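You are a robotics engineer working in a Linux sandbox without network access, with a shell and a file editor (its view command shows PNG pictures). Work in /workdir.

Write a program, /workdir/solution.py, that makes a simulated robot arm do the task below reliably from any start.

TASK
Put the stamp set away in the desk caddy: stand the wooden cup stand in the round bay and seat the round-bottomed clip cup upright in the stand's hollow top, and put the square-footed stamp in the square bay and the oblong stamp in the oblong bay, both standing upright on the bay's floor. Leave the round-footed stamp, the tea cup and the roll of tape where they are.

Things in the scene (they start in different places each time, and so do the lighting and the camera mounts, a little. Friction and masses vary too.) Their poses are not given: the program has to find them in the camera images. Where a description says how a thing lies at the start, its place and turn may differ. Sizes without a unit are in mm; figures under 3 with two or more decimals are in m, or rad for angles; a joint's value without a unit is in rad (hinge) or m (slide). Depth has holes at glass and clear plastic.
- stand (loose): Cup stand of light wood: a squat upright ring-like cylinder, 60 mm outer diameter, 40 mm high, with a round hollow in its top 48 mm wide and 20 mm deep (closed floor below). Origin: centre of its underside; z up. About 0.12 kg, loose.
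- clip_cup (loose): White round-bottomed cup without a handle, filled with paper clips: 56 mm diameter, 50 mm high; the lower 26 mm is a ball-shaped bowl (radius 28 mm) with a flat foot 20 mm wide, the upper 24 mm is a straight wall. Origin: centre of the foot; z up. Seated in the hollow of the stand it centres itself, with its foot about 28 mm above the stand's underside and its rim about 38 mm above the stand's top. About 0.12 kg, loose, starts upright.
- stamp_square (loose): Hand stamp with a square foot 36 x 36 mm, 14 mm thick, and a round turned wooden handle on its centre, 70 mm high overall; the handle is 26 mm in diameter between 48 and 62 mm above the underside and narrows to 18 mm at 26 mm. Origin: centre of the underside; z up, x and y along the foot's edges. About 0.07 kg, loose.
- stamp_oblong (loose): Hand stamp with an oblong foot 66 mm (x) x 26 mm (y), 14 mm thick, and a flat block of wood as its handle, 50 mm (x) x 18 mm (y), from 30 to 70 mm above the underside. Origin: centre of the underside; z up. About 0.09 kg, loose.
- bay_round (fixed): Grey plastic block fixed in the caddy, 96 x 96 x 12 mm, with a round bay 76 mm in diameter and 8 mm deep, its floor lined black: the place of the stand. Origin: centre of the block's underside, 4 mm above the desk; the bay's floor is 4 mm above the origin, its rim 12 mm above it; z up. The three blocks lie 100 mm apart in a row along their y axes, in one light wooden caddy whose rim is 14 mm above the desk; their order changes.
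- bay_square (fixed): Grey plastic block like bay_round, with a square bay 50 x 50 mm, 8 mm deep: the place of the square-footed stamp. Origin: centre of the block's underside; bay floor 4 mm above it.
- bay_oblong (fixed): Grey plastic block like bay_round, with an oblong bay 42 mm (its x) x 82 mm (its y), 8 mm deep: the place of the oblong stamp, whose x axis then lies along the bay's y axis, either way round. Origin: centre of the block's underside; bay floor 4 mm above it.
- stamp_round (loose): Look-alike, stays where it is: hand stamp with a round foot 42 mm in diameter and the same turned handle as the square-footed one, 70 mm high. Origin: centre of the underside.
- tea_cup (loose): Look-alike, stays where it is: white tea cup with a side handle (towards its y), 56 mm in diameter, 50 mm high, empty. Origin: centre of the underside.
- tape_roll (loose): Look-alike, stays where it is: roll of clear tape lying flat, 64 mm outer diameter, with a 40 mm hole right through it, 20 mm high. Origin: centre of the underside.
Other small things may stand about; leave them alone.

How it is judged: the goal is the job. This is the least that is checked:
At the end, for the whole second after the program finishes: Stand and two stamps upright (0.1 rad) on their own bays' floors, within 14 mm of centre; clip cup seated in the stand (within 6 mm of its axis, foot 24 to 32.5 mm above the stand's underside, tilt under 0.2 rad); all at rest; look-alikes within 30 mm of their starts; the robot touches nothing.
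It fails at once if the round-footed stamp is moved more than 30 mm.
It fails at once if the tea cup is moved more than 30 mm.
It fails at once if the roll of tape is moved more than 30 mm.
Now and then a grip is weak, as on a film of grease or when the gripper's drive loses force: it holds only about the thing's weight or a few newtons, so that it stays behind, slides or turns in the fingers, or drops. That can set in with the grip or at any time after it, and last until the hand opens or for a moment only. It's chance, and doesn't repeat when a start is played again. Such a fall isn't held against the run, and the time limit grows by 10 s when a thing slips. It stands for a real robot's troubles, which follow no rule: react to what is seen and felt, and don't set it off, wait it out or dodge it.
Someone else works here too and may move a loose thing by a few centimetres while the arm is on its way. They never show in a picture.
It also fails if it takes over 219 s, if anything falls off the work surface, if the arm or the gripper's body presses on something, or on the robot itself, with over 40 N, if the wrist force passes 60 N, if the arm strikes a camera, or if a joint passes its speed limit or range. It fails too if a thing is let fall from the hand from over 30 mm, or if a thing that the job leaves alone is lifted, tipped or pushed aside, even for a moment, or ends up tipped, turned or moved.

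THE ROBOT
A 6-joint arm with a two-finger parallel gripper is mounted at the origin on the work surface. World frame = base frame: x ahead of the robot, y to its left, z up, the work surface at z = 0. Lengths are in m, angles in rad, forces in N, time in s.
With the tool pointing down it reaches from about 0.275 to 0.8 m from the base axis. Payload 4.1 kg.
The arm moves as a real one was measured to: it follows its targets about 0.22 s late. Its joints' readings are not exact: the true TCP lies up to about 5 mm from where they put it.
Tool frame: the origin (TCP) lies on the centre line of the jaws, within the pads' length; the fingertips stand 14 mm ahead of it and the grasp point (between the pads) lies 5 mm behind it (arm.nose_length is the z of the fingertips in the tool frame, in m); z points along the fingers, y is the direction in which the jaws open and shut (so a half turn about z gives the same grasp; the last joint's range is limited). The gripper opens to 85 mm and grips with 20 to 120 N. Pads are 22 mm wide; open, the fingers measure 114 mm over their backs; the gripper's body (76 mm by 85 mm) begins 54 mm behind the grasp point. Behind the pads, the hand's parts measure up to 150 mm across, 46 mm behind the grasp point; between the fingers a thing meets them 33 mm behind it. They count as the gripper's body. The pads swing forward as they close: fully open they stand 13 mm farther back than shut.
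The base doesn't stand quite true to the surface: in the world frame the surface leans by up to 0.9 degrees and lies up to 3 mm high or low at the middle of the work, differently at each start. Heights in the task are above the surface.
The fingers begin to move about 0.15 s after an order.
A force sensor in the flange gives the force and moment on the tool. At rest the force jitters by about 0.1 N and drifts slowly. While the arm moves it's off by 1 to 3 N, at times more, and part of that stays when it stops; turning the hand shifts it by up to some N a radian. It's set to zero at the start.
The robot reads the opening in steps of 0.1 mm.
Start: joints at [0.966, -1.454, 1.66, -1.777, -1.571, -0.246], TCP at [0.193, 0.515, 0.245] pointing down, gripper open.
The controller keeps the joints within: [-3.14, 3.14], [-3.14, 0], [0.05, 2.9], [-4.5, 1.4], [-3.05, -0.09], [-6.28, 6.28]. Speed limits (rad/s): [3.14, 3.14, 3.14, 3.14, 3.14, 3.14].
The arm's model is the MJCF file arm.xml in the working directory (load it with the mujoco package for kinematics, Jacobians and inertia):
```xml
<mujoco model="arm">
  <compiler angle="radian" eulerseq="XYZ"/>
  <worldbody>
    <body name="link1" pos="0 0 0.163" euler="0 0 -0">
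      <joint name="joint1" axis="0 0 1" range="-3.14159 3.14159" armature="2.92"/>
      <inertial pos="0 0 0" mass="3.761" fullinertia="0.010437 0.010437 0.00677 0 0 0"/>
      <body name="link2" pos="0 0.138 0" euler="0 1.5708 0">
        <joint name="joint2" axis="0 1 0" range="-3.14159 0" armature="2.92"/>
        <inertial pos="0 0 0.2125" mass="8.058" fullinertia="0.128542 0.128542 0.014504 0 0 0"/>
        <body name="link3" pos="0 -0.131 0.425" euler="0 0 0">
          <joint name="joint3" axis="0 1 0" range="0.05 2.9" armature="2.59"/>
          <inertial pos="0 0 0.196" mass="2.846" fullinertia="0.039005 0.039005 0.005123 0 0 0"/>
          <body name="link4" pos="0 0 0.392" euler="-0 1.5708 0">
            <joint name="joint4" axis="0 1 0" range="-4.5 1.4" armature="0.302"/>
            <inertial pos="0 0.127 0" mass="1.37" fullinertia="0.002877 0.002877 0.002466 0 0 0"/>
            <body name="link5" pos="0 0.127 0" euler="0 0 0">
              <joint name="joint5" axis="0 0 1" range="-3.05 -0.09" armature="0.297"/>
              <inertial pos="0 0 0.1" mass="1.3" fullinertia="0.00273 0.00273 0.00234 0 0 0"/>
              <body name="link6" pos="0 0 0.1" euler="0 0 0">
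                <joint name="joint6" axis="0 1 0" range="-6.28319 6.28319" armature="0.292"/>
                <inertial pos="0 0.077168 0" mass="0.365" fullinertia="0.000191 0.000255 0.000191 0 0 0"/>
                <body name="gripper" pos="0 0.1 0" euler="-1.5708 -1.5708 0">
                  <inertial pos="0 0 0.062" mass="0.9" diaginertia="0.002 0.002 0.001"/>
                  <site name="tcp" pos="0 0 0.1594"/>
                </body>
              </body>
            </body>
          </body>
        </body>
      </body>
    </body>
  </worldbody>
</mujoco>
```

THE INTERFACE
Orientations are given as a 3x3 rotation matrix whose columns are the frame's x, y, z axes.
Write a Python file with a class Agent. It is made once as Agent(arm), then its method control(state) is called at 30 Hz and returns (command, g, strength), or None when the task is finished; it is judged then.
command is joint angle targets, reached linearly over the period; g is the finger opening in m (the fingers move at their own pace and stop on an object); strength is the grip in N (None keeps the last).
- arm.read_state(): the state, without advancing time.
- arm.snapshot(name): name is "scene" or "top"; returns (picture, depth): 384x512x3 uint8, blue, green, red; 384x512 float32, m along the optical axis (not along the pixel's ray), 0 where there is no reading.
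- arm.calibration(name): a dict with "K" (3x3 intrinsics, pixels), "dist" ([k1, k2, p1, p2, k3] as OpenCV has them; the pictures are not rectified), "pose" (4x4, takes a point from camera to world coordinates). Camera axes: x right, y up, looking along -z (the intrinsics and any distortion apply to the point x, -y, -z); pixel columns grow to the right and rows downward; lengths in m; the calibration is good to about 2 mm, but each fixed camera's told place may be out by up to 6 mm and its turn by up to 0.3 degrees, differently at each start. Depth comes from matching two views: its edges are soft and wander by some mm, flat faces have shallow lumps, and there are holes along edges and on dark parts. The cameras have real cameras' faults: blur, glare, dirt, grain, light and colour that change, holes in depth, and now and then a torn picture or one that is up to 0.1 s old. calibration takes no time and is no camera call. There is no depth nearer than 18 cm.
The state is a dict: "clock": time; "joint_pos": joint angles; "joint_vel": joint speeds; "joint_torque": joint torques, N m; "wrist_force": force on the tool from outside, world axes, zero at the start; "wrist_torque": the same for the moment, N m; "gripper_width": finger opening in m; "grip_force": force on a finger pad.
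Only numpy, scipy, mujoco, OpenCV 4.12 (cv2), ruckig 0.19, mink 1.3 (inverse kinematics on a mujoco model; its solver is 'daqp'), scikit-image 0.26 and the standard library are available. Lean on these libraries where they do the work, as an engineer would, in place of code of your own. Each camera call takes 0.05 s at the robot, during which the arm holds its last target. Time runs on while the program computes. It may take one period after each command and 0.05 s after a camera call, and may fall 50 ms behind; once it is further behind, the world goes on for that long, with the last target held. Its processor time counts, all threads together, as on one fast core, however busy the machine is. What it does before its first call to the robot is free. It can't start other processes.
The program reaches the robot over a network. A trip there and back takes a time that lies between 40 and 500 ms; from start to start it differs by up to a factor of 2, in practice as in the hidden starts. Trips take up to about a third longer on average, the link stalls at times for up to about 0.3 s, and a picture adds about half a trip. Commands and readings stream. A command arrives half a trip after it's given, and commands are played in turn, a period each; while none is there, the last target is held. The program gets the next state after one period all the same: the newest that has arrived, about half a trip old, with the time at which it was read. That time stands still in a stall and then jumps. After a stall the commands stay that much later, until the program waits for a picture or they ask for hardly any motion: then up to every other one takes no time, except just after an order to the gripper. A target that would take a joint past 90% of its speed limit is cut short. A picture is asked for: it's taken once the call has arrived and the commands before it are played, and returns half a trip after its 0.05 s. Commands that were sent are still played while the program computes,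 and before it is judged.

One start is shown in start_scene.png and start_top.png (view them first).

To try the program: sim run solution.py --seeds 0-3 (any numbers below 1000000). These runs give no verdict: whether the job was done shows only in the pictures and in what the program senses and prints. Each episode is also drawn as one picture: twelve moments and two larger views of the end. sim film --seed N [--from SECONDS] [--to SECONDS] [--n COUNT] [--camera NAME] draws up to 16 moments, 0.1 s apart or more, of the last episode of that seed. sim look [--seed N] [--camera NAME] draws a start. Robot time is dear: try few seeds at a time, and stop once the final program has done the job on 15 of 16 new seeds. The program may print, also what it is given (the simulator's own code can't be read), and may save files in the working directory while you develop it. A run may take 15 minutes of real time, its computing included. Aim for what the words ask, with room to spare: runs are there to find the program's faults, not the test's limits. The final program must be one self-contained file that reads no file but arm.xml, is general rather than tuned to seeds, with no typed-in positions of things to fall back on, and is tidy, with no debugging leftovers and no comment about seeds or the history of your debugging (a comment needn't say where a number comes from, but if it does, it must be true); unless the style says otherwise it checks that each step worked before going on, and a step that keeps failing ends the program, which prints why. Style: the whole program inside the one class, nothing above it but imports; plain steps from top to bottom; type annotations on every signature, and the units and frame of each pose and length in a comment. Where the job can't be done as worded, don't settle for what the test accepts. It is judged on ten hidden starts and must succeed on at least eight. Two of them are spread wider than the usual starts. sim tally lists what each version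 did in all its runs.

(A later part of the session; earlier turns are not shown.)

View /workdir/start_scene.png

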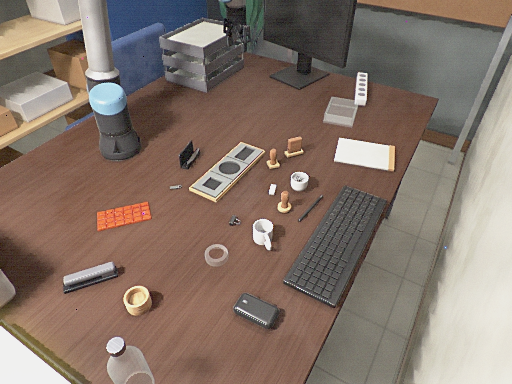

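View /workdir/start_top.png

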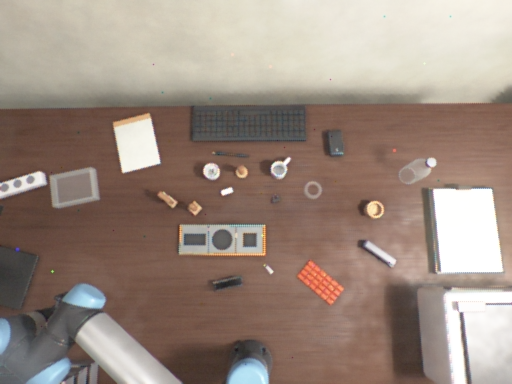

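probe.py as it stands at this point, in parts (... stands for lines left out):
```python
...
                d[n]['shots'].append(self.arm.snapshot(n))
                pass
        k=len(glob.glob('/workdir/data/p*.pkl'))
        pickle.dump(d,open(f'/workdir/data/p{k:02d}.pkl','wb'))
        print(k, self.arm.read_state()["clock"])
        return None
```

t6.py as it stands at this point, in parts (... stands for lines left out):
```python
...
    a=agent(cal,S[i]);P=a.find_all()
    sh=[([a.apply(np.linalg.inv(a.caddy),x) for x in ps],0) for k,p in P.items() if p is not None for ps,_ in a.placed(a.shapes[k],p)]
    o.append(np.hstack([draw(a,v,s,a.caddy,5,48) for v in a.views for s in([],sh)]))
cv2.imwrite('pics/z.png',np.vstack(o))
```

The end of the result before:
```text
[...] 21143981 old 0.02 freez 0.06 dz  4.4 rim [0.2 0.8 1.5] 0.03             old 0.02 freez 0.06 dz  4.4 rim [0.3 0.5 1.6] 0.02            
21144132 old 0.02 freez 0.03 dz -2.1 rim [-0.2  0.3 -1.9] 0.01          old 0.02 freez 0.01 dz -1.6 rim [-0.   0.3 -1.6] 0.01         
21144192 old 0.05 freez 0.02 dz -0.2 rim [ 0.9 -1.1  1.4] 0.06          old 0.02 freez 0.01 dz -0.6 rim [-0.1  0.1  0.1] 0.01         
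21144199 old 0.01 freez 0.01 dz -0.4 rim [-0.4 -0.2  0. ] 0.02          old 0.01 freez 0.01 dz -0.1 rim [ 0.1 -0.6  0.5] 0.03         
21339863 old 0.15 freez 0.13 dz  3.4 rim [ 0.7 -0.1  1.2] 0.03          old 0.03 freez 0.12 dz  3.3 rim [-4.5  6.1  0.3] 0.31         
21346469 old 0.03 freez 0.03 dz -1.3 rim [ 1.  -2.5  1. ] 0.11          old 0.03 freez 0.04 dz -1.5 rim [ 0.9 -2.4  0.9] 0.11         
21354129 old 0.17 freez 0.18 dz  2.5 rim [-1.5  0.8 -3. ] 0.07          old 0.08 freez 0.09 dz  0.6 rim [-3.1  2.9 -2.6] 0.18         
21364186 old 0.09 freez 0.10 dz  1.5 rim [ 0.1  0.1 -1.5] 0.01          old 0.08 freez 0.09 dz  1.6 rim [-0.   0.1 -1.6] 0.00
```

```bash
cd /workdir; cat > probe.py <<'E'
import pickle, time
class Agent:
    def __init__(self, arm): self.arm=arm
    def control(self, s):
        d={'state':s}
        for n,c in (('top',3),('scene',2)):
            d[n]={'cal':self.arm.calibration(n),'shots':[self.arm.snapshot(n) for i in range(c)]}
        k=int(time.time()*1e4)%10**9
        pickle.dump(d,open(f'/workdir/data/p{k:02d}.pkl','wb')); print('id',k)
E
sim run probe.py --seeds 100-127 | grep -e '^seed' -e ' id ' | paste - - | awk '{print $2,$NF}' > ids.txt; wc -l ids.txt
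python - <<'E'
from lg import *
T=ticks(21144132);F=np.array([s['wrist_force'] for s,r in T]);i=np.linalg.norm(F,axis=1).argmax();t=T[i][0]['clock'];show(T,t-1.3,t+.3,3)
E
sed -n 1,215p solution.py
```

```text
28 ids.txt
128.03 cmd [471.3  67.6  63.6] g 0 | err [-0.05  0.02  1.4 ] z 64.99 F [ 2.7 -1.3 -0.9] w 17.4 gf 34
128.13 cmd [471.3  67.6  63.4] g 0 | err [-0.05  0.01  1.4 ] z 64.79 F [ 2.7 -1.1 -1.2] w 17.4 gf 34
128.20 cmd [471.3  67.6  63.2] g 0 | err [-0.05  0.01  1.4 ] z 64.63 F [ 2.4 -1.4 -0.9] w 17.4 gf 34
128.32 cmd [471.3  67.6  62.9] g 0 | err [-0.05  0.01  1.4 ] z 64.29 F [ 2.3 -1.4 -0.9] w 17.4 gf 34
128.42 cmd [471.3  67.6  62.7] g 0 | err [-0.05  0.01  1.4 ] z 64.07 F [ 2.6 -1.2 -0.9] w 17.4 gf 34
128.53 cmd [471.3  67.6  62.4] g 0 | err [-0.05  0.01  1.4 ] z 63.81 F [ 2.3 -1.1 -1. ] w 17.4 gf 34
128.62 cmd [471.3  67.6  62.2] g 0 | err [-0.05  0.02  1.4 ] z 63.63 F [ 2.3 -0.9 -0.6] w 17.4 gf 34
128.72 cmd [471.3  67.6  62.1] g 0 | err [-0.05  0.01  1.4 ] z 63.46 F [ 1.8 -1.3  1.2] w 17.4 gf 34
128.82 cmd [471.3  67.6  62.2] g 0 | err [-0.01 -0.    1.21] z 63.41 F [-0.9 -1.1  6.3] w 17.4 gf 35
128.92 cmd [471.3  67.6  62.9] g 0 | err [ 0.04 -0.01  0.5 ] z 63.37 F [-3.5 -1.1 12. ] w 17.4 gf 36
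129.03 cmd [471.3  67.6  63.4] g 0 | err [ 0.09 -0.02 -0.08] z 63.31 F [-6.6 -0.9 19.2] w 17.4 gf 37
129.12 cmd [471.3  67.6  63.4] g 0 | err [ 0.14 -0.02 -0.14] z 63.29 F [-9.  -0.7 23.8] w 17.4 gf 37
129.22 cmd [471.3  67.6  63.4] g 0 | err [ 0.18 -0.02 -0.18] z 63.25 F [-10.9  -0.1  28.5] w 17.4 gf 38
129.33 cmd [471.3  67.6  63.4] g 35 | err [ 0.22 -0.02 -0.19] z 63.24 F [-11.8  -0.2  30.6] w 17.4 gf 39
129.43 cmd [471.3  67.6  63.4] g 35 | err [ 0.19 -0.02 -0.15] z 63.28 F [-9.9 -0.4 25.4] w 17.4 gf 38
129.53 cmd [471.3  67.6  63.4] g 35 | err [ 0.07 -0.01 -0.08] z 63.35 F [-5.4 -0.8 14.8] w 17.4 gf 36
129.63 cmd [471.3  67.6  63.4] g 35 | err [-0.    0.   -0.03] z 63.40 F [-1.8 -1.   7.2] w 17.4 gf 35
import itertools
from collections.abc import Callable, Generator
from types import SimpleNamespace
from typing import Any

import cv2
import mink
import mujoco
import numpy as np
import ruckig
from scipy.ndimage import gaussian_filter1d, maximum_filter1d
from scipy.optimize import least_squares
from scipy.spatial.transform import Rotation
from skimage.feature import peak_local_max
from skimage.graph import route_through_array
from skimage.transform import EuclideanTransform


class Agent:
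    """Puts the stand, the clip cup and two stamps away: look, move one thing, look again.

    Lengths are in m, angles in rad, forces in N and times in s, unless a comment says mm.
    A pose is a 4x4 matrix. Poses and points are in the desk frame, unless a comment names another:
    that is the world as the cameras see it, levelled so that the desk is z = 0.
    The hand frame is the tool frame moved to the grasp point.
    A shape is a list of layers, painted in turn; a layer is (convex point sets, whether it shows
    only through the layer before it).
    """

    PERIOD = 1 / 30  # s
    JOBS = ("stand", "cup", "square", "oblong")
    TRIES = 5  # per thing
    GRIP = 30.0  # N
    LEAD = 0.0014  # m that the target may run ahead of the readings while feeling for contact
    OPEN = 0.085  # m between the pads
    BAY_FLOOR, BAY_RIM = 0.008, 0.016  # m above the desk
    SEAT = 0.028  # m from the stand's underside up to the foot of the seated cup
    BALL = 0.026  # m from the cup's foot up to the centre of its bowl
    CARRY = 0.028  # m from the desk up to a carried thing's underside
    HOVER = 0.15  # m from the desk up to the grasp point, above all small things
    AREA = np.array([[0.15, -0.70], [0.85, 0.70]])  # m, desk frame: corners of the searched area
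    CELL = 0.0025  # m, cell of the plan views of that area
    # In m, in each thing's own frame: height of its top, of the grasp point and of the face that
    # the top camera sees on its axis; width in the jaws; reach of its outline from its axis.
    THINGS = {
        "stand": SimpleNamespace(top=0.040, grasp=0.031, face=0.020, width=0.060, reach=0.030, misfit=-1.2, free=[0, 1]),
        "cup": SimpleNamespace(top=0.050, grasp=0.037, face=0.039, width=0.056, reach=0.028, misfit=-1.2, free=[0, 1]),
        "square": SimpleNamespace(top=0.070, grasp=0.058, face=0.067, width=0.026, reach=0.026, misfit=-0.4, free=[0, 1, 5]),
        "oblong": SimpleNamespace(top=0.070, grasp=0.058, face=0.067, width=0.018, reach=0.036, misfit=-0.7, free=[0, 1, 5]),
    }

    def __init__(self, arm: Any) -> None:
        self.arm = arm
        self.kinematics = mink.Configuration(mujoco.MjModel.from_xml_path("arm.xml"))
        self.ik_task = mink.FrameTask("tcp", "site", position_cost=1.0, orientation_cost=0.3)
        self.shapes = self.make_shapes()
        self.cameras = {name: self.make_camera(name) for name in ("top", "scene")}
        self.desk = np.eye(4)  # pose of the desk frame in the world frame
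        self.opening = self.OPEN
        self.round_stamp = None  # pose of the look-alike stamp
        self.steps = self.run()

    def control(self, state: dict) -> tuple[np.ndarray, float, float] | None:
        self.state = state
        try:
            next(self.steps)
        except StopIteration:
            return None
        return self.joints.copy(), self.opening, self.GRIP

    def say(self, text: str) -> None:
        print(f"{self.state['clock']:5.1f} s  {text}")

    # ---------------------------------------------------------------- the job

    def run(self) -> Generator:
        """Survey the desk and put the next thing away, until a survey shows all in place."""
        self.home = np.array(self.state["joint_pos"])  # rad; the arm hides nothing here
        self.joints = self.home.copy()
        if not any(self.set_up() for _ in range(3)):
            self.say("Giving up: the caddy and the things on the desk can't be made out.")
            return
        for _ in range(self.TRIES):
            trouble = yield from self.calibrate()
            self.say(f"calibration: {trouble or 'done'}")
            if not trouble:
                break
        else:
            self.say("Giving up: the cameras could not be matched to the arm.")
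            return
        tries = dict.fromkeys(self.JOBS, 0)
        while left := [kind for kind in self.JOBS if not self.in_place(kind)]:
            ready = [k for k in left if tries[k] < self.TRIES and (k != "cup" or "stand" not in left)]
            if not ready:
                self.say(f"Giving up on {', '.join(left)} after {self.TRIES} tries.")
                return
            kind = ready[0]
            tries[kind] += 1
            trouble = yield from self.put_away(kind)
            self.say(f"{kind}: {trouble or 'set down'}")
            let_go = self.hand()
            yield from self.survey()
            if kind == "stand" and not trouble and self.in_place(kind):
                self.match_desk(kind, let_go, 0.006)
        self.say("Done: all four things are seen in their places.")

    def calibrate(self) -> Generator[None, None, str | None]:
        """Centre a round thing between the fingers where it stands, and see where that is for the cameras.

        Returns what went wrong, or None.
        """
        for kind in ("stand", "square", "cup"):
            if self.poses[kind] is not None:
                plan = self.plan_grips(kind, self.poses[kind], self.obstacles(kind), crosswise=True)
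                if plan and len(plan.grips) == 2:
                    break
        else:
            yield from self.survey()
            return "no round thing has room for the fingers"
        trouble = yield from self.take_hold(kind, plan.grips)
        let_go = self.hand()
        yield from self.survey()
        return trouble or (None if self.match_desk(kind, let_go, 0.016) else f"the {kind} is not where it was left")

    def put_away(self, kind: str) -> Generator[None, None, str | None]:
        """One try at moving a thing to its place. Returns what went wrong, or None."""
        start = self.poses[kind]
        if start is None:
            return "not found"
        if kind == "cup":  # the crosswise grips right a leaning cup
            start = self.pose(self.apply(start, np.array([0, 0, self.BALL])) - [0, 0, self.BALL])
        obstacles = self.obstacles(kind)
        plan = self.plan_grips(kind, start, obstacles, crosswise=kind == "cup")
        if plan is None:
            return "no room for the fingers"
        if trouble := (yield from self.take_hold(kind, plan.grips)):
            return trouble
        in_hand = np.linalg.inv(plan.grips[-1]) @ start  # the thing's pose in the hand frame

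        # Lift it, and see that it came along.
        route = self.plan_route(kind, start[:3, 3], plan.goal[:3, 3], obstacles)
        lift = route[0, 2] - start[2, 3]
        yield from self.move(self.pose([0, 0, lift]) @ self.hand(), 0.08)
        sag = yield from self.sag(kind, in_hand)
        if not self.holding():
            return "stayed behind"
        if sag > 0.008 or not self.firm():
            yield from self.set_down(lift, lift - max(sag, 0) - 0.006)
            return "slid in the fingers"

        # Carry it, low, to its place.
        route += (plan.place - plan.goal)[:3, 3]
        if not (yield from self.follow(route, plan.place, 0.15, lambda: not self.holding())):
            return "dropped on the way"
        sag = yield from self.sag(kind, in_hand)
        if not self.holding():
            return "dropped on the way"

        # Lower it by feel from above the bay's rim, or the stand's, and let go.
        gap = self.hand()[2, 3] - plan.place[2, 3]
        rim = 0.007 if kind == "cup" else self.BAY_RIM - self.BAY_FLOOR + 0.002
        early = yield from self.set_down(gap, gap - rim - (sag + 0.003 if sag > 0.004 else 0))
        self.say(f"DBG early {early*1000:.1f}")
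        return f"stood {early * 1000:.0f} mm early" if early > 0.004 else None

    def take_hold(self, kind: str, grips: list[np.ndarray]) -> Generator[None, None, str | None]:
        """Grip a thing at each of the hand poses in turn. Returns what went wrong, or None."""
        thing = self.THINGS[kind]
        clear = thing.top - thing.grasp + 0.05  # m from a grip back to where the fingertips are well clear
        self.opening = self.approach_width(kind)
        above = self.backed_off(grips[0], clear)
        yield from self.swing(self.solve_joints(self.at_height(above, max(self.HOVER, above[2, 3])), 20))
        yield from self.move(above, 0.2)
        yield from self.wait(0.3)
        if self.has_moved(kind):
            return "something was moved"
        for number, grip in enumerate(grips):
            if number:
                yield from self.open_to(self.approach_width(kind))
                over = self.at_height(grip, grip[2, 3] + 0.07)
                yield from self.move(self.at_height(self.hand(), over[2, 3]), 0.2)
                yield from self.move(over, 0.2)
            rest = self.state["wrist_force"].copy()
            if not (yield from self.move(grip, 0.1, lambda: self.pushed(rest) > 12)):
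                yield from self.move(self.backed_off(self.felt_hand(), 0.02), 0.2)
                return "the fingers met something"
            yield from self.wait(0.2)
            yield from self.close()
            for _ in range(2):
                if not self.firm():
                    self.say(f"{kind}: the grip holds only {self.state['grip_force']:.0f} N, gripping again")
                    yield from self.let_go()
                    yield from self.close()
            if abs(self.held_width - thing.width) > 0.005 or not self.firm():
                return f"the fingers closed to {self.held_width * 1000:.0f} mm with {self.state['grip_force']:.0f} N"
        return None

    def goal(self, kind: str) -> np.ndarray:
        """The pose in which a thing belongs."""
        if kind == "cup":
            stand = self.goal("stand") if self.poses["stand"] is None else self.poses["stand"]
            return self.pose([*stand[:2, 3], self.BAY_FLOOR + self.SEAT])
        turn = np.pi / 2 if kind == "oblong" else 0.0
        return self.caddy @ self.pose([0, 0.1 * (self.order.index(kind) - 1), self.BAY_FLOOR], turn)

    def in_place(self, kind: str) -> bool:
        if self.poses[kind] is None:
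            return False
        error = np.linalg.inv(self.goal(kind)) @ self.poses[kind]
        if np.linalg.norm(error[:3,3])<.03: self.say(f"DBG {kind} err {(error[:3,3]*1000).round(1)} tilt {self.tilt(error):.3f} yaw {np.degrees(self.yaw(error)):.1f}")
        if kind == "cup":
            return np.linalg.norm(error[:3, 3]) < 0.008 and self.tilt(error) < 0.13
        if kind == "stand" and self.seated:  # the cup hides it, and shows that it is on the bay's floor
            return np.linalg.norm(error[:3, 3]) < 0.011
        return self.tilt(error) < 0.08 and abs(error[2, 3]) < 0.004 and self.clear_of_walls(kind, self.poses[kind])
```

```bash
cd /workdir; cp solution.py v2.py; python - <<'E'
from ed import *
import ed,re
between('class Agent:','    def goal(self','''class Agent:
    """Puts the stand, the clip cup and two stamps away: look, move one thing, look again.

    Lengths are in m, angles in rad, forces in N and times in s, unless a comment says otherwise.
    A pose is a 4x4 matrix. Poses and points are in the desk frame, unless a comment names another:
    that is the world as the cameras see it, levelled so that the desk is z = 0.
    The hand frame is the tool frame moved to the grasp point.
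    A shape is a list of layers, painted in turn; a layer is (convex point sets, whether it shows
    only through the layer before it).
    Steps that take time are generators: each yield is one control period.
    """

    PERIOD = 1 / 30  # s
    JOBS = ("stand", "cup", "square", "oblong")
    TRIES = 5  # per thing
    LAST_TRY = 194.0  # s on the clock after which there is no time for another try
    GRIP = 30.0  # N
    LEAD = 0.0014  # m that the target may run ahead of the readings while feeling for contact
    OPEN = 0.085  # m between the pads
    BAY_FLOOR, BAY_RIM = 0.008, 0.016  # m above the desk
    SEAT = 0.028  # m from the stand's underside up to the foot of the seated cup
    BALL = np.array([0, 0, 0.026])  # m, cup's frame: the centre of its bowl
    CARRY = 0.028  # m from the desk up to a carried thing's underside
    HOVER = 0.15  # m from the desk up to the grasp point, above all small things
    AREA = np.array([[0.15, -0.70], [0.85, 0.70]])  # m, desk frame: corners of the searched area
    CELL = 0.0025  # m, cell of the plan views of that area
    # In m, in each thing's own frame: the heights of its top, of the grasp point and of the face that
    # the top camera sees on its axis; its width in the jaws; the reach of its outline from its axis.
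    # misfit is the worst at which it counts as recognised; free is what fit() may change as it stands.
    THINGS = {
        "stand": SimpleNamespace(top=0.04, grasp=0.031, face=0.020, width=0.060, reach=0.030, misfit=-1.2, free=[0, 1]),
        "cup": SimpleNamespace(top=0.05, grasp=0.037, face=0.039, width=0.056, reach=0.028, misfit=-1.2, free=[0, 1]),
        "square": SimpleNamespace(top=0.07, grasp=0.058, face=0.067, width=0.026, reach=0.026, misfit=-0.4,
                                  free=[0, 1, 5]),
        "oblong": SimpleNamespace(top=0.07, grasp=0.058, face=0.067, width=0.018, reach=0.036, misfit=-0.7,
                                  free=[0, 1, 5]),
    }

    def __init__(self, arm: Any) -> None:
        self.arm = arm
        self.kinematics = mink.Configuration(mujoco.MjModel.from_xml_path("arm.xml"))
        self.ik_task = mink.FrameTask("tcp", "site", position_cost=1.0, orientation_cost=0.3)
        self.shapes = self.make_shapes()
        self.cameras = {name: self.make_camera(name) for name in ("top", "scene")}
        self.state = {}  # the newest readings
        self.home = self.joints = np.zeros(6)  # rad: where the arm hides nothing; the last targets
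        self.opening = self.held_width = self.OPEN  # m: as ordered; as read when the fingers last closed
        self.desk = np.eye(4)  # pose of the desk frame in the world frame
        self.views = []  # the latest survey's top view and scene view
        self.heights = np.zeros(0)  # m above the desk, for each pixel of that top view
        self.caddy = np.eye(4)  # pose; its origin is on the desk under the middle block
        self.order = ()  # whose bays lie along the caddy's y
        self.caddy_layers = []  # its shape, in the desk frame
        self.poses = {}  # of each thing in the latest survey, or None
        self.round_stamp = None  # pose of the look-alike stamp
        self.seat = None  # pose at which the cup was last put
        self.seated = False  # whether the latest survey shows the cup on the stand
        self.alarms = 0  # approaches in a row that were broken off because something seemed moved
        self.slips = 0
        self.steps = self.run()

    def control(self, state: dict) -> tuple[np.ndarray, float, float] | None:
        self.state = state
        try:
            next(self.steps)
        except StopIteration:
            return None
        return self.joints.copy(), self.opening, self.GRIP

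    def say(self, text: str) -> None:
        print(f"{self.state['clock']:5.1f} s  {text}")

    # ---------------------------------------------------------------- the job

    def run(self) -> Generator:
        """Survey the desk and put the next thing away, until a survey shows all in place."""
        self.home = self.joints = np.array(self.state["joint_pos"])
        if not any(self.set_up() for _ in range(self.TRIES)):
            self.say("Giving up: the caddy and the things on the desk can't be made out.")
            return

        for _ in range(self.TRIES):
            trouble = yield from self.calibrate()
            self.say(f"calibration: {trouble or 'done'}")
            if not trouble:
                break
        else:
            self.say("Giving up: the cameras could not be matched to the arm.")
            return

        tries = dict.fromkeys(self.JOBS, 0)
        while left := [kind for kind in self.JOBS if not self.in_place(kind)]:
            ready = [kind for kind in left if tries[kind] < self.TRIES and (kind != "cup" or "stand" not in left)]
            if not ready or self.state["clock"] > self.LAST_TRY + 10 * self.slips:
                self.say(f"Giving up, out of {'time' if ready else 'tries'}. Not seen in place: {', '.join(left)}.")
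                return
            kind = ready[0]
            tries[kind] += 1
            trouble = yield from self.put_away(kind)
            self.say(f"{kind}: {trouble or 'set down'}")
            left_at = self.hand()
            yield from self.survey()
            if kind == "stand" and not trouble and self.in_place(kind):
                self.match_desk(kind, left_at, 0.006)  # again, here where it matters most
        self.say("Done: all four things are seen in their places.")

    def calibrate(self) -> Generator[None, None, str | None]:
        """Centre a round thing between the fingers where it stands, and see where that is for the cameras.

        Returns what went wrong, or None.
        """
        for kind in ("stand", "square", "cup"):
            if self.poses[kind] is not None:
                plan = self.plan_grips(kind, self.poses[kind], self.obstacles(kind), crosswise=True)
                if plan and len(plan.grips) == 2:
                    break
        else:
            yield from self.survey()
            return "no round thing has room for the fingers"
        trouble = yield from self.take_hold(kind, plan.grips)
        left_at = self.hand()
        yield from self.survey()
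        if trouble:
            return trouble
        return None if self.match_desk(kind, left_at, 0.016) else f"the {kind} is not where it was left"

    def put_away(self, kind: str) -> Generator[None, None, str | None]:
        """One try at moving a thing to its place. Returns what went wrong, or None."""
        start = self.poses[kind]
        if start is None:
            return "not found standing anywhere"
        if kind == "cup":  # the crosswise grips right a leaning cup
            start = self.pose(self.apply(start, self.BALL) - self.BALL)
        obstacles = self.obstacles(kind)
        plan = self.plan_grips(kind, start, obstacles, crosswise=kind == "cup")
        if plan is None:
            return "no room for the fingers"
        route = self.plan_route(kind, start[:3, 3], plan.goal[:3, 3], obstacles)
        in_hand = np.linalg.inv(plan.grips[-1]) @ start  # the thing's pose in the hand frame

        # Grip it.
        if trouble := (yield from self.take_hold(kind, plan.grips)):
            return trouble

        # Lift it, and see that it came along. If in doubt, put it back and feel whether it has slid.
        lift = route[0, 2] - start[2, 3]  # m
        lifted = self.pose([0, 0, lift]) @ self.hand()
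        yield from self.move(lifted, 0.08)
        sag = yield from self.sag(kind, in_hand)
        if not self.holding():
            return self.slipped("stayed behind")
        if sag > 0.008 or not self.firm():
            early = yield from self.feel_down(lift, lift - max(sag, 0) - 0.006)
            if abs(early) > 0.0025 or not self.firm():
                return self.slipped("slid in the fingers, put back")
            yield from self.move(lifted, 0.08)

        # Carry it, low, to its place, and see that it is still there.
        grasp_route = route + (plan.place - plan.goal)[:3, 3]
        if not (yield from self.follow(grasp_route, plan.place, 0.15, lambda: not self.holding())):
            return self.slipped("dropped on the way")
        sag = yield from self.sag(kind, in_hand)
        if not self.holding():
            return self.slipped("dropped on the way")

        # Lower it by feel from above the bay's rim, or the stand's.
        gap = self.hand()[2, 3] - plan.place[2, 3]  # m
        unsure = 0.007 if kind == "cup" else self.BAY_RIM - self.BAY_FLOOR + 0.002  # m above its place
        if sag > 0.004:
            unsure += sag + 0.003
        early = yield from self.feel_down(gap, gap - unsure)
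        if kind == "cup":
            self.seat = plan.goal
        return f"stood {early * 1000:.0f} mm early" if early > 0.005 else None

    def take_hold(self, kind: str, grips: list[np.ndarray]) -> Generator[None, None, str | None]:
        """Grip a thing at each of the hand poses in turn. Returns what went wrong, or None."""
        thing = self.THINGS[kind]

        # Come close, and make sure that nothing was moved in the meantime.
        self.opening = self.approach_width(kind)
        above = self.backed_off(grips[0], thing.top - thing.grasp + 0.05)
        yield from self.swing(self.solve_joints(self.at_height(above, max(self.HOVER, above[2, 3])), 20))
        yield from self.move(above, 0.2)
        yield from self.wait(0.3)
        if self.has_moved(kind):
            self.alarms += 1
            return "something was moved"
        self.alarms = 0

        for number, grip in enumerate(grips):
            if number:  # let go, and turn the hand above the thing
                yield from self.open_to(self.approach_width(kind))
                above = self.at_height(grip, grip[2, 3] + 0.07)
                yield from self.move(self.at_height(self.hand(), above[2, 3]), 0.2)
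                yield from self.move(above, 0.2)
            rest = self.state["wrist_force"].copy()
            if not (yield from self.move(grip, 0.1, lambda: self.pushed(rest) > 12)):
                yield from self.move(self.backed_off(self.felt_hand(), 0.02), 0.2)
                return "the fingers met something"
            yield from self.wait(0.2)
            yield from self.close()
            if not self.firm():
                self.say(f"{kind}: the grip holds only {self.state['grip_force']:.0f} N, gripping again")
                yield from self.let_go()
                yield from self.close()
            if abs(self.held_width - thing.width) > 0.005 or not self.firm():
                return f"the fingers closed to {self.held_width * 1000:.0f} mm with {self.state['grip_force']:.0f} N"
        return None

    def slipped(self, how: str) -> str:
        """Count a slip, and pass on how it went."""
        self.slips += 1
        return how

''')
rep('''    def in_place(self, kind: str) -> bool:
''','''    def in_place(self, kind: str) -> bool:
        """Whether the latest survey shows a thing where it belongs."""
''')
rep('''@ self.poses[kind]
        if np.linalg.norm(error[:3,3])''','''@ self.poses[kind]  # its pose in its goal's frame
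        if np.linalg.norm(error[:3,3])''')
rep("x, y, _ = self.apply(np.linalg.inv(self.goal(kind)) @ pose, foot[foot[:, 2] == 0]).T","x, y, _ = self.apply(np.linalg.inv(self.goal(kind)) @ pose, foot[foot[:, 2] == 0]).T  # m, goal's frame")
rep('''    def approach_width(self, kind: str) -> float:
''','''    def approach_width(self, kind: str) -> float:
        """The opening (m) with which the fingers come down round a thing."""
''')
rep("height = cv2.blur(self.heights(top), (3, 3))\n        own","height = cv2.blur(self.heights, (3, 3))\n        own")
between("    def plan_grips","    def plan_route",'''    def plan_grips(self, kind: str, start: np.ndarray, obstacles: np.ndarray,
                   crosswise: bool) -> SimpleNamespace | None:
        """The roomiest way to move a thing from the pose start, or None if the fingers have no room.

        Gives grips (hand poses to grip at), place (the one to let go at) and goal (the thing's pose then).
        With crosswise, another grip comes first if there is room: the two centre a round thing in the hand.
        """
        thing = self.THINGS[kind]
        step = np.pi if kind == "oblong" else np.pi / 12  # rad between the grips that suit it
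        symmetry = {"oblong": np.pi, "square": np.pi / 2}.get(kind, step)  # rad between the ways it fits its place
        down = np.diag([1.0, -1.0, -1.0, 1.0])
        # Hand poses in the thing's frame.
        holds = [self.pose([0, 0, thing.grasp], yaw) @ down for yaw in np.arange(0, 2 * np.pi - 0.01, step)]
        goals = [self.goal(kind) @ self.pose([0, 0, 0], yaw) for yaw in np.arange(0, 2 * np.pi - 0.01, symmetry)]
        crowded = [self.crowding(start @ hold, self.approach_width(kind), obstacles) for hold in holds]
        turns = [self.turn(self.hand(), start @ hold) for hold in holds]
        tall = obstacles[obstacles[:, 2] > self.BAY_RIM + 0.009]
        sight = (start - self.cameras["scene"].pose)[:2, 3]
        sight /= np.linalg.norm(sight)

        options = []
        for number in np.flatnonzero(np.less(turns, 0.55 * np.pi)):
            grips, cost = [start @ holds[number]], crowded[number]
            if crosswise:
                across = [((number + steps) % len(holds), abs(steps * step)) for steps in (-7, -6, -5, -4, 4, 5, 6, 7)]
                extra, first = min((crowded[other] + 15 * abs(angle - np.pi / 2) + 0.1 * turns[other], other)
                                   for other, angle in across)
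                if extra < 25:
                    grips.insert(0, start @ holds[first])
                cost += min(extra, 25)
            for goal in goals:
                place = goal @ holds[number]
                turn = self.turn(grips[-1], place)
                if turn < 0.55 * np.pi:
                    hiding = (grips[-1][:2, 1] @ sight) ** 2 + (place[:2, 1] @ sight) ** 2  # a finger before the thing
                    total = cost + self.crowding(place, thing.width + 0.018, tall) + 0.5 * turn + hiding
                    options.append(SimpleNamespace(cost=total, grips=grips, place=place, goal=goal))
        return min((plan for plan in options if np.isfinite(plan.cost)), key=lambda plan: plan.cost, default=None)

''')
rep('''        np.maximum.at(height, tuple(np.round((obstacles[:, :2] - self.AREA[0]) / cell).astype(int).T), obstacles[:, 2])

''','''
        def cells_of(points: np.ndarray) -> np.ndarray:
            return np.round((points[..., :2] - self.AREA[0]) / cell).astype(int)

''')
rep('''        under = highest_within(thing''','''        # How high (m) the thing must be over each cell for it, the fingers and their links to pass.
        np.maximum.at(height, tuple(cells_of(obstacles).T), obstacles[:, 2])
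        under = highest_within(thing''')
between("        cost = cv2.blur(1 + 150","        return np.column_stack([line",'''
        # The cheapest way over the cells, smoothed with its ends kept.
        cost = cv2.blur(1 + 150 * (lift - self.CARRY) + 1.5 * (under > 0), (3, 3))
        cells = np.array(route_through_array(cost, cells_of(start), cells_of(goal))[0])
        line = np.vstack([start[:2], self.AREA[0] + cells * cell, goal[:2]])
        line = np.pad(line, ((12, 12), (0, 0)), "reflect", reflect_type="odd")
        line = gaussian_filter1d(line, 3, axis=0)[12:-12]
        z = lift[tuple(cells_of(line).T)]
        z[0], z[-1] = max(z[0], start[2] + 0.018), max(z[-1], goal[2] + 0.018)
        z = gaussian_filter1d(maximum_filter1d(z, 7), 2)
''')
rep('''    def firm(self) -> bool:
''','''    def firm(self) -> bool:
        """Whether the pads press about as hard as ordered."""
''')
rep('''    def holding(self) -> bool:
''','''    def holding(self) -> bool:
        """Whether the thing is still between the fingers."""
''')
rep('''    def open_to(self, opening: float) -> Generator:
''','''    def open_to(self, opening: float) -> Generator:
        """Open the fingers to a width (m), and wait for them."""
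''')
rep('''    def let_go(self) -> Generator:
''','''    def let_go(self) -> Generator:
        """Open the fingers just clear of the thing."""
''')
between("    def set_down","    def let_go",'''    def feel_down(self, gap: float, free: float) -> Generator[None, None, float]:
        """Lower the held thing until it is felt to stand. Returns how much earlier (m) than expected.

        gap (m) is the expected way down, of which the first part, free (m), is known to be clear.
        The arm is stiff and its readings are late, so the target is kept just ahead of the measured
        height, and less far still where the contact is expected.
        """
        hand, rest = self.hand(), self.state["wrist_force"].copy()
        floor, z = hand[2, 3] - gap, hand[2, 3] - max(free, 0)  # m: heights of the hand
        yield from self.move(self.at_height(hand, z), 0.05)
        for _ in range(round(25 / self.PERIOD)):
            felt = self.felt_hand()[2, 3]
            if self.pushed(rest) > 4 or felt < floor - 0.003 or not self.holding():
                break
            ahead = np.clip(floor + 0.0015, felt - self.LEAD, felt - 0.6 * self.LEAD)
            z = np.clip(ahead, z - 0.005 * self.PERIOD, z)
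            self.joints = self.solve_joints(self.at_height(hand, z))
            yield
        yield from self.move(self.at_height(hand, felt), 0.05)
        yield from self.wait(0.2)
        return felt - floor

''')
rep('''    def hand_at(self, joints: np.ndarray) -> np.ndarray:
''','''    def hand_at(self, joints: np.ndarray) -> np.ndarray:
        """The hand's pose at these joint angles."""
''')
rep('''        first, last = (mink.SE3.from_matrix(self.desk @ self.backed_off(pose, -0.005)) for pose in (self.hand(), hand))
''','''        tools = (self.desk @ self.backed_off(pose, -0.005) for pose in (self.hand(), hand))  # world frame
        first, last = map(mink.SE3.from_matrix, tools)
''')
rep('"""Take the hand along a route (N x 3) while it turns as the pose facing. False if stopped."""','"""Take the hand along a route (N x 3) at speed (m/s), turning it as the pose facing. False if stopped."""')
rep('''        self.caddy_layers = []
        slope''','''        self.caddy_layers = []
        slope''')
between("    def set_up","    def level",'''    def set_up(self) -> bool:
        """Level the cameras, find the caddy and the things, and make the cameras agree. False if that fails."""
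        self.views = [self.look("top", 3), self.look("scene", 2)]
        self.caddy_layers = []
        slope = np.mean([self.level(view) for view in self.views], axis=0)
        self.desk = self.desk @ self.leaning(slope[0], slope[1], 0.0)

        # The caddy, and the order of its bays.
        self.measure_heights()
        guesses = self.candidates("caddy")
        if not guesses:
            return False
        self.caddy = guesses[0]
        blocks = self.rectangle(90, 290, 16)  # caddy's frame
        self.order = min(itertools.permutations(("stand", "square", "oblong")), key=lambda order: self.misfit(
            self.views, self.caddy_shape(order), self.caddy, self.apply(self.caddy, blocks), 0))
        shape = self.caddy_shape(self.order)

        def caddy_in(views: list) -> np.ndarray:
            return self.fit(views, shape, self.caddy, [0, 1, 5], blocks, margin=0, rounds=3)

        # Let the cameras meet half way: first at the caddy, then at the caddy and the four things.
        seen = [caddy_in([view])[:3, 3] for view in self.views]
        for view, middle in zip(self.views, seen):
            view.camera.pose = self.pose(np.mean(seen, axis=0) - middle) @ view.camera.pose
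        poses = self.find_all()
        if any(pose is None for pose in poses.values()):
            return False
        ends = np.array([[0, -0.1, 0], [0, 0.1, 0]])  # m, caddy's frame
        seen = [np.vstack([self.apply(caddy_in([view]), ends)]
                          + [self.fit([view], self.shapes[kind], pose, [0, 1])[:3, 3] for kind, pose in poses.items()])
                for view in self.views]
        for view, points in zip(self.views, seen):
            change = EuclideanTransform.from_estimate(points[:, :2], np.mean(seen, axis=0)[:, :2])
            view.camera.pose = self.pose([*change.translation, 0], change.rotation) @ view.camera.pose

        self.caddy = caddy_in(self.views)
        if self.misfit(self.views, shape, self.caddy, self.apply(self.caddy, blocks), 0) > -0.8:
            return False
        self.caddy_layers = self.placed([([self.rectangle(108, 308, 14)], False)] + shape, self.caddy)
        self.poses = {kind: self.fit(self.views, self.shapes[kind], pose, self.THINGS[kind].free)
                      for kind, pose in poses.items()}
        return True

''')
between("    def align_cameras","    def survey","")
rep('"""Get out of the way, and find the things in new views."""','"""Let go, get out of the way, and find the things in new views."""')
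between('''        oblong = self.find("oblong")''',"    def find_square_stamp",'''        self.measure_heights()
        oblong, pair = self.find("oblong"), self.find_seated_cup()
        self.seated = pair is not None
        cup, stand = pair or (self.find("cup"), self.find("stand"))
        return {"stand": stand, "cup": cup, "square": self.find_square_stamp(oblong), "oblong": oblong}

    def find(self, kind: str) -> np.ndarray | None:
        """The pose of a thing that stands on the desk or in the caddy."""
        shape = self.shapes[kind]
        turns = (-0.3, 0.0, 0.3) if kind == "oblong" else (0.0,)  # rad
        guesses = [guess for guess in self.candidates(kind) if abs(self.face_error(kind, guess)) < 0.035]
        fits = [self.fit(self.views, shape, guess @ self.pose([0, 0, 0], turn), self.THINGS[kind].free, rounds=3)
                for guess in guesses for turn in turns]
        found = [pose for pose in fits if self.plausible(kind, pose)]
        if not found:
            return None
        return self.refine(kind, min(found, key=lambda pose: self.misfit(self.views, shape, pose)))

''')
rep('"""Of the stamps with a turned handle, the one whose foot looks square."""','"""The pose of the stamp with a turned handle whose foot looks square, away from the oblong one\'s pose."""')
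rep('''        if self.round_stamp is None:
''','''
        # The round-footed one is told by comparison at first, and from then on also by its place.
        if self.round_stamp is None:
''')
between('''        bay = self.goal("stand")''',"    def refine",'''        shape, cup = self.shapes["seated cup"], self.goal("stand") @ self.pose([0, 0, self.SEAT])
        if abs(self.face_error("cup", cup)) > 0.015:
            return None

        def stand_under(cup: np.ndarray) -> np.ndarray:
            return self.pose([*self.apply(cup, self.BALL)[:2], self.BAY_FLOOR])

        def stand_layers(cup: np.ndarray) -> list:
            return self.placed(self.shapes["stand"][:2], stand_under(cup))

        both = np.vstack([self.circle(30, -28), self.circle(28, 50)])  # cup's frame
        for free in ([0, 1], [0, 1, 3, 4]):
            cup = self.fit(self.views, shape, cup, free, both, under=stand_layers)

        # The bowl is half hidden, so a small lean is in doubt. It is none if the rim is right over the seat.
        if self.seat is not None and 0.1 < self.tilt(cup) < 0.2:
            rim = np.vstack([self.circle(28, 40), self.circle(28, 50)])  # cup's frame
            upright = self.fit(self.views, shape, self.seat, [0, 1, 2], rim, under=lambda _: stand_layers(self.seat))
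            if np.linalg.norm((upright - self.seat)[:2, 3]) < 0.0028:
                cup = self.seat
        return cup, stand_under(cup)

''')
between("        gain = self.misfit","        if kind != \"cup\" and self.clear","")
rep('''    def on_caddy(self, pose: np.ndarray, margin: float) -> bool:
        local = self.apply(np.linalg.inv(self.caddy), pose[:3, 3])
''','''    def on_caddy(self, pose: np.ndarray, margin: float) -> bool:
        """Whether a pose is over the caddy, or within margin (m) of it."""
        local = self.apply(np.linalg.inv(self.caddy), pose[:3, 3])  # caddy's frame
''')
rep("cv2.blur(self.heights(top), (3, 3)), self.project(top.camera, face)","cv2.blur(self.heights, (3, 3)), self.project(top.camera, face)")
between("        error, misfit = self.face_error","    def candidates",'''        misfits = [self.misfit([view], self.shapes[kind], pose) for view in self.views]
        misfit = min(np.mean(misfits), 0.75 * min(misfits))  # one camera may be dazzled
        limit = self.THINGS[kind].misfit * (0.4 if self.backdrop(pose) else 1)
        return abs(self.face_error(kind, pose)) < (0.011 if kind in ("stand", "cup") else 0.02) and misfit < limit

''')
rep("cv2.remap(self.heights(top), np","cv2.remap(self.heights, np")
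rep("top, half = self.views[0], 68 if kind == \"caddy\" else 17","top, half = self.views[0], 68 if kind == \"caddy\" else 17  # half a template's size, in cells")
rep("            height, mask = {\n","            height, mask = {  # mm, in the thing's frame: its heights as depth shows them; where they count\n")
rep("        return np.linalg.norm((now - then)[:2, 3]) > 0.01 or count > 15","        leeway = 1 + self.alarms / 2  # a hard view must not stop every approach\n        return np.linalg.norm((now - then)[:2, 3]) > 0.01 * leeway or count > 15 * leeway")
rep('''        poses = [self.pose([0, 0, -drop]) @ expected for drop in np.arange(-0.004, min(expected[2, 3], 0.03) + 0.003, 0.004)]
''','''        drops = np.arange(-0.004, min(expected[2, 3], 0.03) + 0.003, 0.004)  # m
        poses = [self.pose([0, 0, -drop]) @ expected for drop in drops]
''')
rep("        sag = float(expected[2, 3] - self.fit([view], shape, best, [2])[2, 3])","        return float(expected[2, 3] - self.fit([view], shape, best, [2])[2, 3])")
rep("        return sag\n","")
rep("How far below its pose in the hand","How far (m) below its pose in the hand")
rep("pivot, backdrop = np.array([0, 0, self.BALL]), self.backdrop(pose)","pivot, backdrop = self.BALL, self.backdrop(pose)  # every thing is turned about a point near its middle")
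rep('''                patch.weight = 100 / (typical + (squares / 4 if blur < 1 else 0 * squares))
''','''                outliers = squares / 4 if blur < 1 else np.zeros_like(squares)  # count less in the last round
                patch.weight = 100 / (typical + outliers)
''')
rep('''                pose = changed(least_squares(residuals, np.zeros(len(free)), jacobian, x_scale=4.0, max_nfev=8, ftol=1e-3).x)
''','''                best = least_squares(residuals, np.zeros(len(free)), jacobian, x_scale=4.0, max_nfev=8, ftol=1e-3)
                pose = changed(best.x)
''')
between("    def heights(self","    def outline",'''    def measure_heights(self) -> None:
        """Work out the height that each pixel of the top view shows, with small holes filled."""
        valid = np.float32(self.views[0].depth > 0)
        height = np.float32(self.cloud(self.views[0])[..., 2]) * valid
        filled = cv2.blur(height, (3, 3)) / np.maximum(cv2.blur(valid, (3, 3)), 1e-3)
        self.heights = np.where(valid > 0, height, filled)

''')
rep('''        return SimpleNamespace(camera=camera, blank=np.zeros(depth.shape, bool),
                               colour=cv2.remap(np.mean(colours, axis=0, dtype=np.float32), *camera.maps, cv2.INTER_CUBIC),
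''','''        colour = np.mean(colours, axis=0, dtype=np.float32)
        return SimpleNamespace(camera=camera, blank=np.zeros(depth.shape, bool),
                               colour=cv2.remap(colour, *camera.maps, cv2.INTER_CUBIC),
''')
rep("""        flat = [layer(rectangle(44, 14, 14), rectangle(50, 18, 30), rectangle(50, 18, 70)), layer""","""        flat = [layer(rectangle(44, 14, 14), rectangle(50, 18, 30), rectangle(50, 18, 70)),
                layer""")
rep("layer(circle(25, 43), inside=True), layer","layer(circle(25, 43), inside=True),\n                 layer")
rep('''self.rectangle(50, 50, z), "oblong"''','''self.rectangle(50, 50, z),
                        "oblong"''')
rep('''"""The blocks, the bays' mouths and their floors; the origin is on the desk under the middle block."""''','''"""The blocks, the bays' mouths and their floors, in the caddy's frame; outlines are in mm."""''')
rep('''    def points(shape: list) -> np.ndarray:
''','''    def points(shape: list) -> np.ndarray:
        """All points of a shape, in its frame."""
''')
rep('''    def placed(self, shape: list, pose: np.ndarray) -> list:
''','''    def placed(self, shape: list, pose: np.ndarray) -> list:
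        """A shape's layers, put at a pose."""
''')
rep('''    def apply(pose: np.ndarray, points: np.ndarray) -> np.ndarray:
''','''    def apply(pose: np.ndarray, points: np.ndarray) -> np.ndarray:
        """Points given in a pose's frame, in the frame that the pose is given in."""
''')
rep('''    def pose(position: list[float], yaw: float = 0.0) -> np.ndarray:
''','''    def pose(position: list[float] | np.ndarray, yaw: float = 0.0) -> np.ndarray:
        """An upright pose."""
''')
rep('''    def at_height(self, pose: np.ndarray, z: float) -> np.ndarray:
''','''    def at_height(self, pose: np.ndarray, z: float) -> np.ndarray:
        """A pose moved straight up or down to z (m)."""
''')
rep("A hand pose drawn back along its fingers.","A hand pose drawn back along its fingers by a distance (m).")
between("    def yaw(pose","    def tilt(","")
rep('''    def tilt(pose: np.ndarray) -> float:
''','''    def tilt(pose: np.ndarray) -> float:
        """The angle between a pose's z and the vertical."""
''')
rep('''    def wait(self, seconds: float) -> Generator:
''','''    def wait(self, seconds: float) -> Generator:
        """Hold the last target."""
''')
ed.s=''.join(l for l in ed.s.splitlines(True) if 'DBG' not in l)
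save()
E
awk 'length>120{print FILENAME": "FNR}' solution.py; wc -l solution.py
cat >> wrap.txt <<'E'
    def in_place(self,kind):
        r=super().in_place(kind)
        if self.poses[kind] is not None:
            e=np.linalg.inv(self.goal(kind))@self.poses[kind];self.errs=getattr(self,'errs',{})
            self.errs[kind]=f"{kind} {(e[:2,3]*1e3).round(1)} t{self.tilt(e):.2f}"
            if not r and np.linalg.norm(e[:3,3])<.04: self.say('   off: '+self.errs[kind])
        return r
    def say(self,t):
        if t.startswith(('Done','Giving')): t+=' | '+'; '.join(getattr(self,'errs',{}).values())
        if t.endswith('set down'): t+=' '+' '.join(self.notes); self.notes=[]
        super().say(t)
    notes=[]
    def sag(self,k,h):
        r=yield from super().sag(k,h); self.notes=self.notes+[f"sag{r*1e3:.1f}/gf{self.state['grip_force']:.0f}"]; return r
    def feel_down(self,g,f):
        r=yield from super().feel_down(g,f); self.notes=self.notes+[f'early{r*1e3:.1f}']; return r
E
cat > t2.py <<'E'
from lib import *
from solution import Agent
from t1 import Arm,draw
import time,sys
cv2.setNumThreads(1)
class A(Agent):
    def plausible(s,k,p):
        r=super().plausible(k,p)
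        m=[s.misfit([v],s.shapes[k],p) for v in s.views]
        s.pl.append((k,p[:2,3].copy(),r,s.face_error(k,p),min(np.mean(m),.75*min(m))));return r
ims=[]
for seed,k in [(i,i) for i in range(12)]+[tuple(map(int,l.split())) for l in open('ids.txt')]:
    d=load(k);a=A(Arm(d));a.pl=[];a.state=d['state'];a.joints=d['state']['joint_pos'];t=time.time();ok=a.set_up()
    if not ok: print(seed,'FAILED',[(x[0],x[1].round(2),x[2],round(x[3]*1e3),round(x[4],2)) for x in a.pl]);continue
    s=''
    for kind,P in a.poses.items():
        o=a.obstacles(kind);pl=a.plan_grips(kind,P,o,kind in('stand','cup'));r=a.plan_route(kind,P[:3,3],a.goal(kind)[:3,3],o)
        mine=[x for x in a.pl if x[0]==kind and np.linalg.norm(x[1]-P[:2,3])<.01][0]
        fp=[x for x in a.pl if x[0]==kind and x[2] and np.linalg.norm(x[1]-P[:2,3])>.02 and np.linalg.norm(x[1]-a.round_stamp[:2,3])>(.02 if kind=='square' else 0)]
        s+=f" {kind[:2]} {P[0,3]:.2f},{P[1,3]:5.2f} e{mine[3]*1e3:3.0f} m{mine[4]:.1f} c{pl.cost if pl else -1:.0f} z{r[:,2].max()*1e3:.0f}{' FP'+str([(x[1].round(2),round(x[4],2)) for x in fp]) if fp else ''}|"
    print(seed,f'{time.time()-t:.1f}',a.caddy[:2,3].round(2),s)
    if seed>=100: ims.append(np.hstack([draw(a,a.views[1],[],P,3,13) for P in(a.poses['square'],a.round_stamp,a.poses['stand'],a.poses['cup'],a.poses['oblong'])]))
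ims+=[ims[0]*0]*(-len(ims)%4)
cv2.imwrite('pics/z.png',np.vstack([np.hstack(ims[i:i+4]) for i in range(0,len(ims),4)]))
E
export OMP_NUM_THREADS=1 OPENBLAS_NUM_THREADS=1; python t2.py
```

View /workdir/pics/z.png

```text
1001 solution.py
Traceback (most recent call last):
  File "/workdir/t2.py", line 12, in <module>
    for seed,k in [(i,i) for i in range(12)]+[tuple(map(int,l.split())) for l in open('ids.txt')]:
                                              ~~~~~^^^^^^^^^^^^^^^^^^^^
ValueError: invalid literal for int() with base 10: '100:'
```

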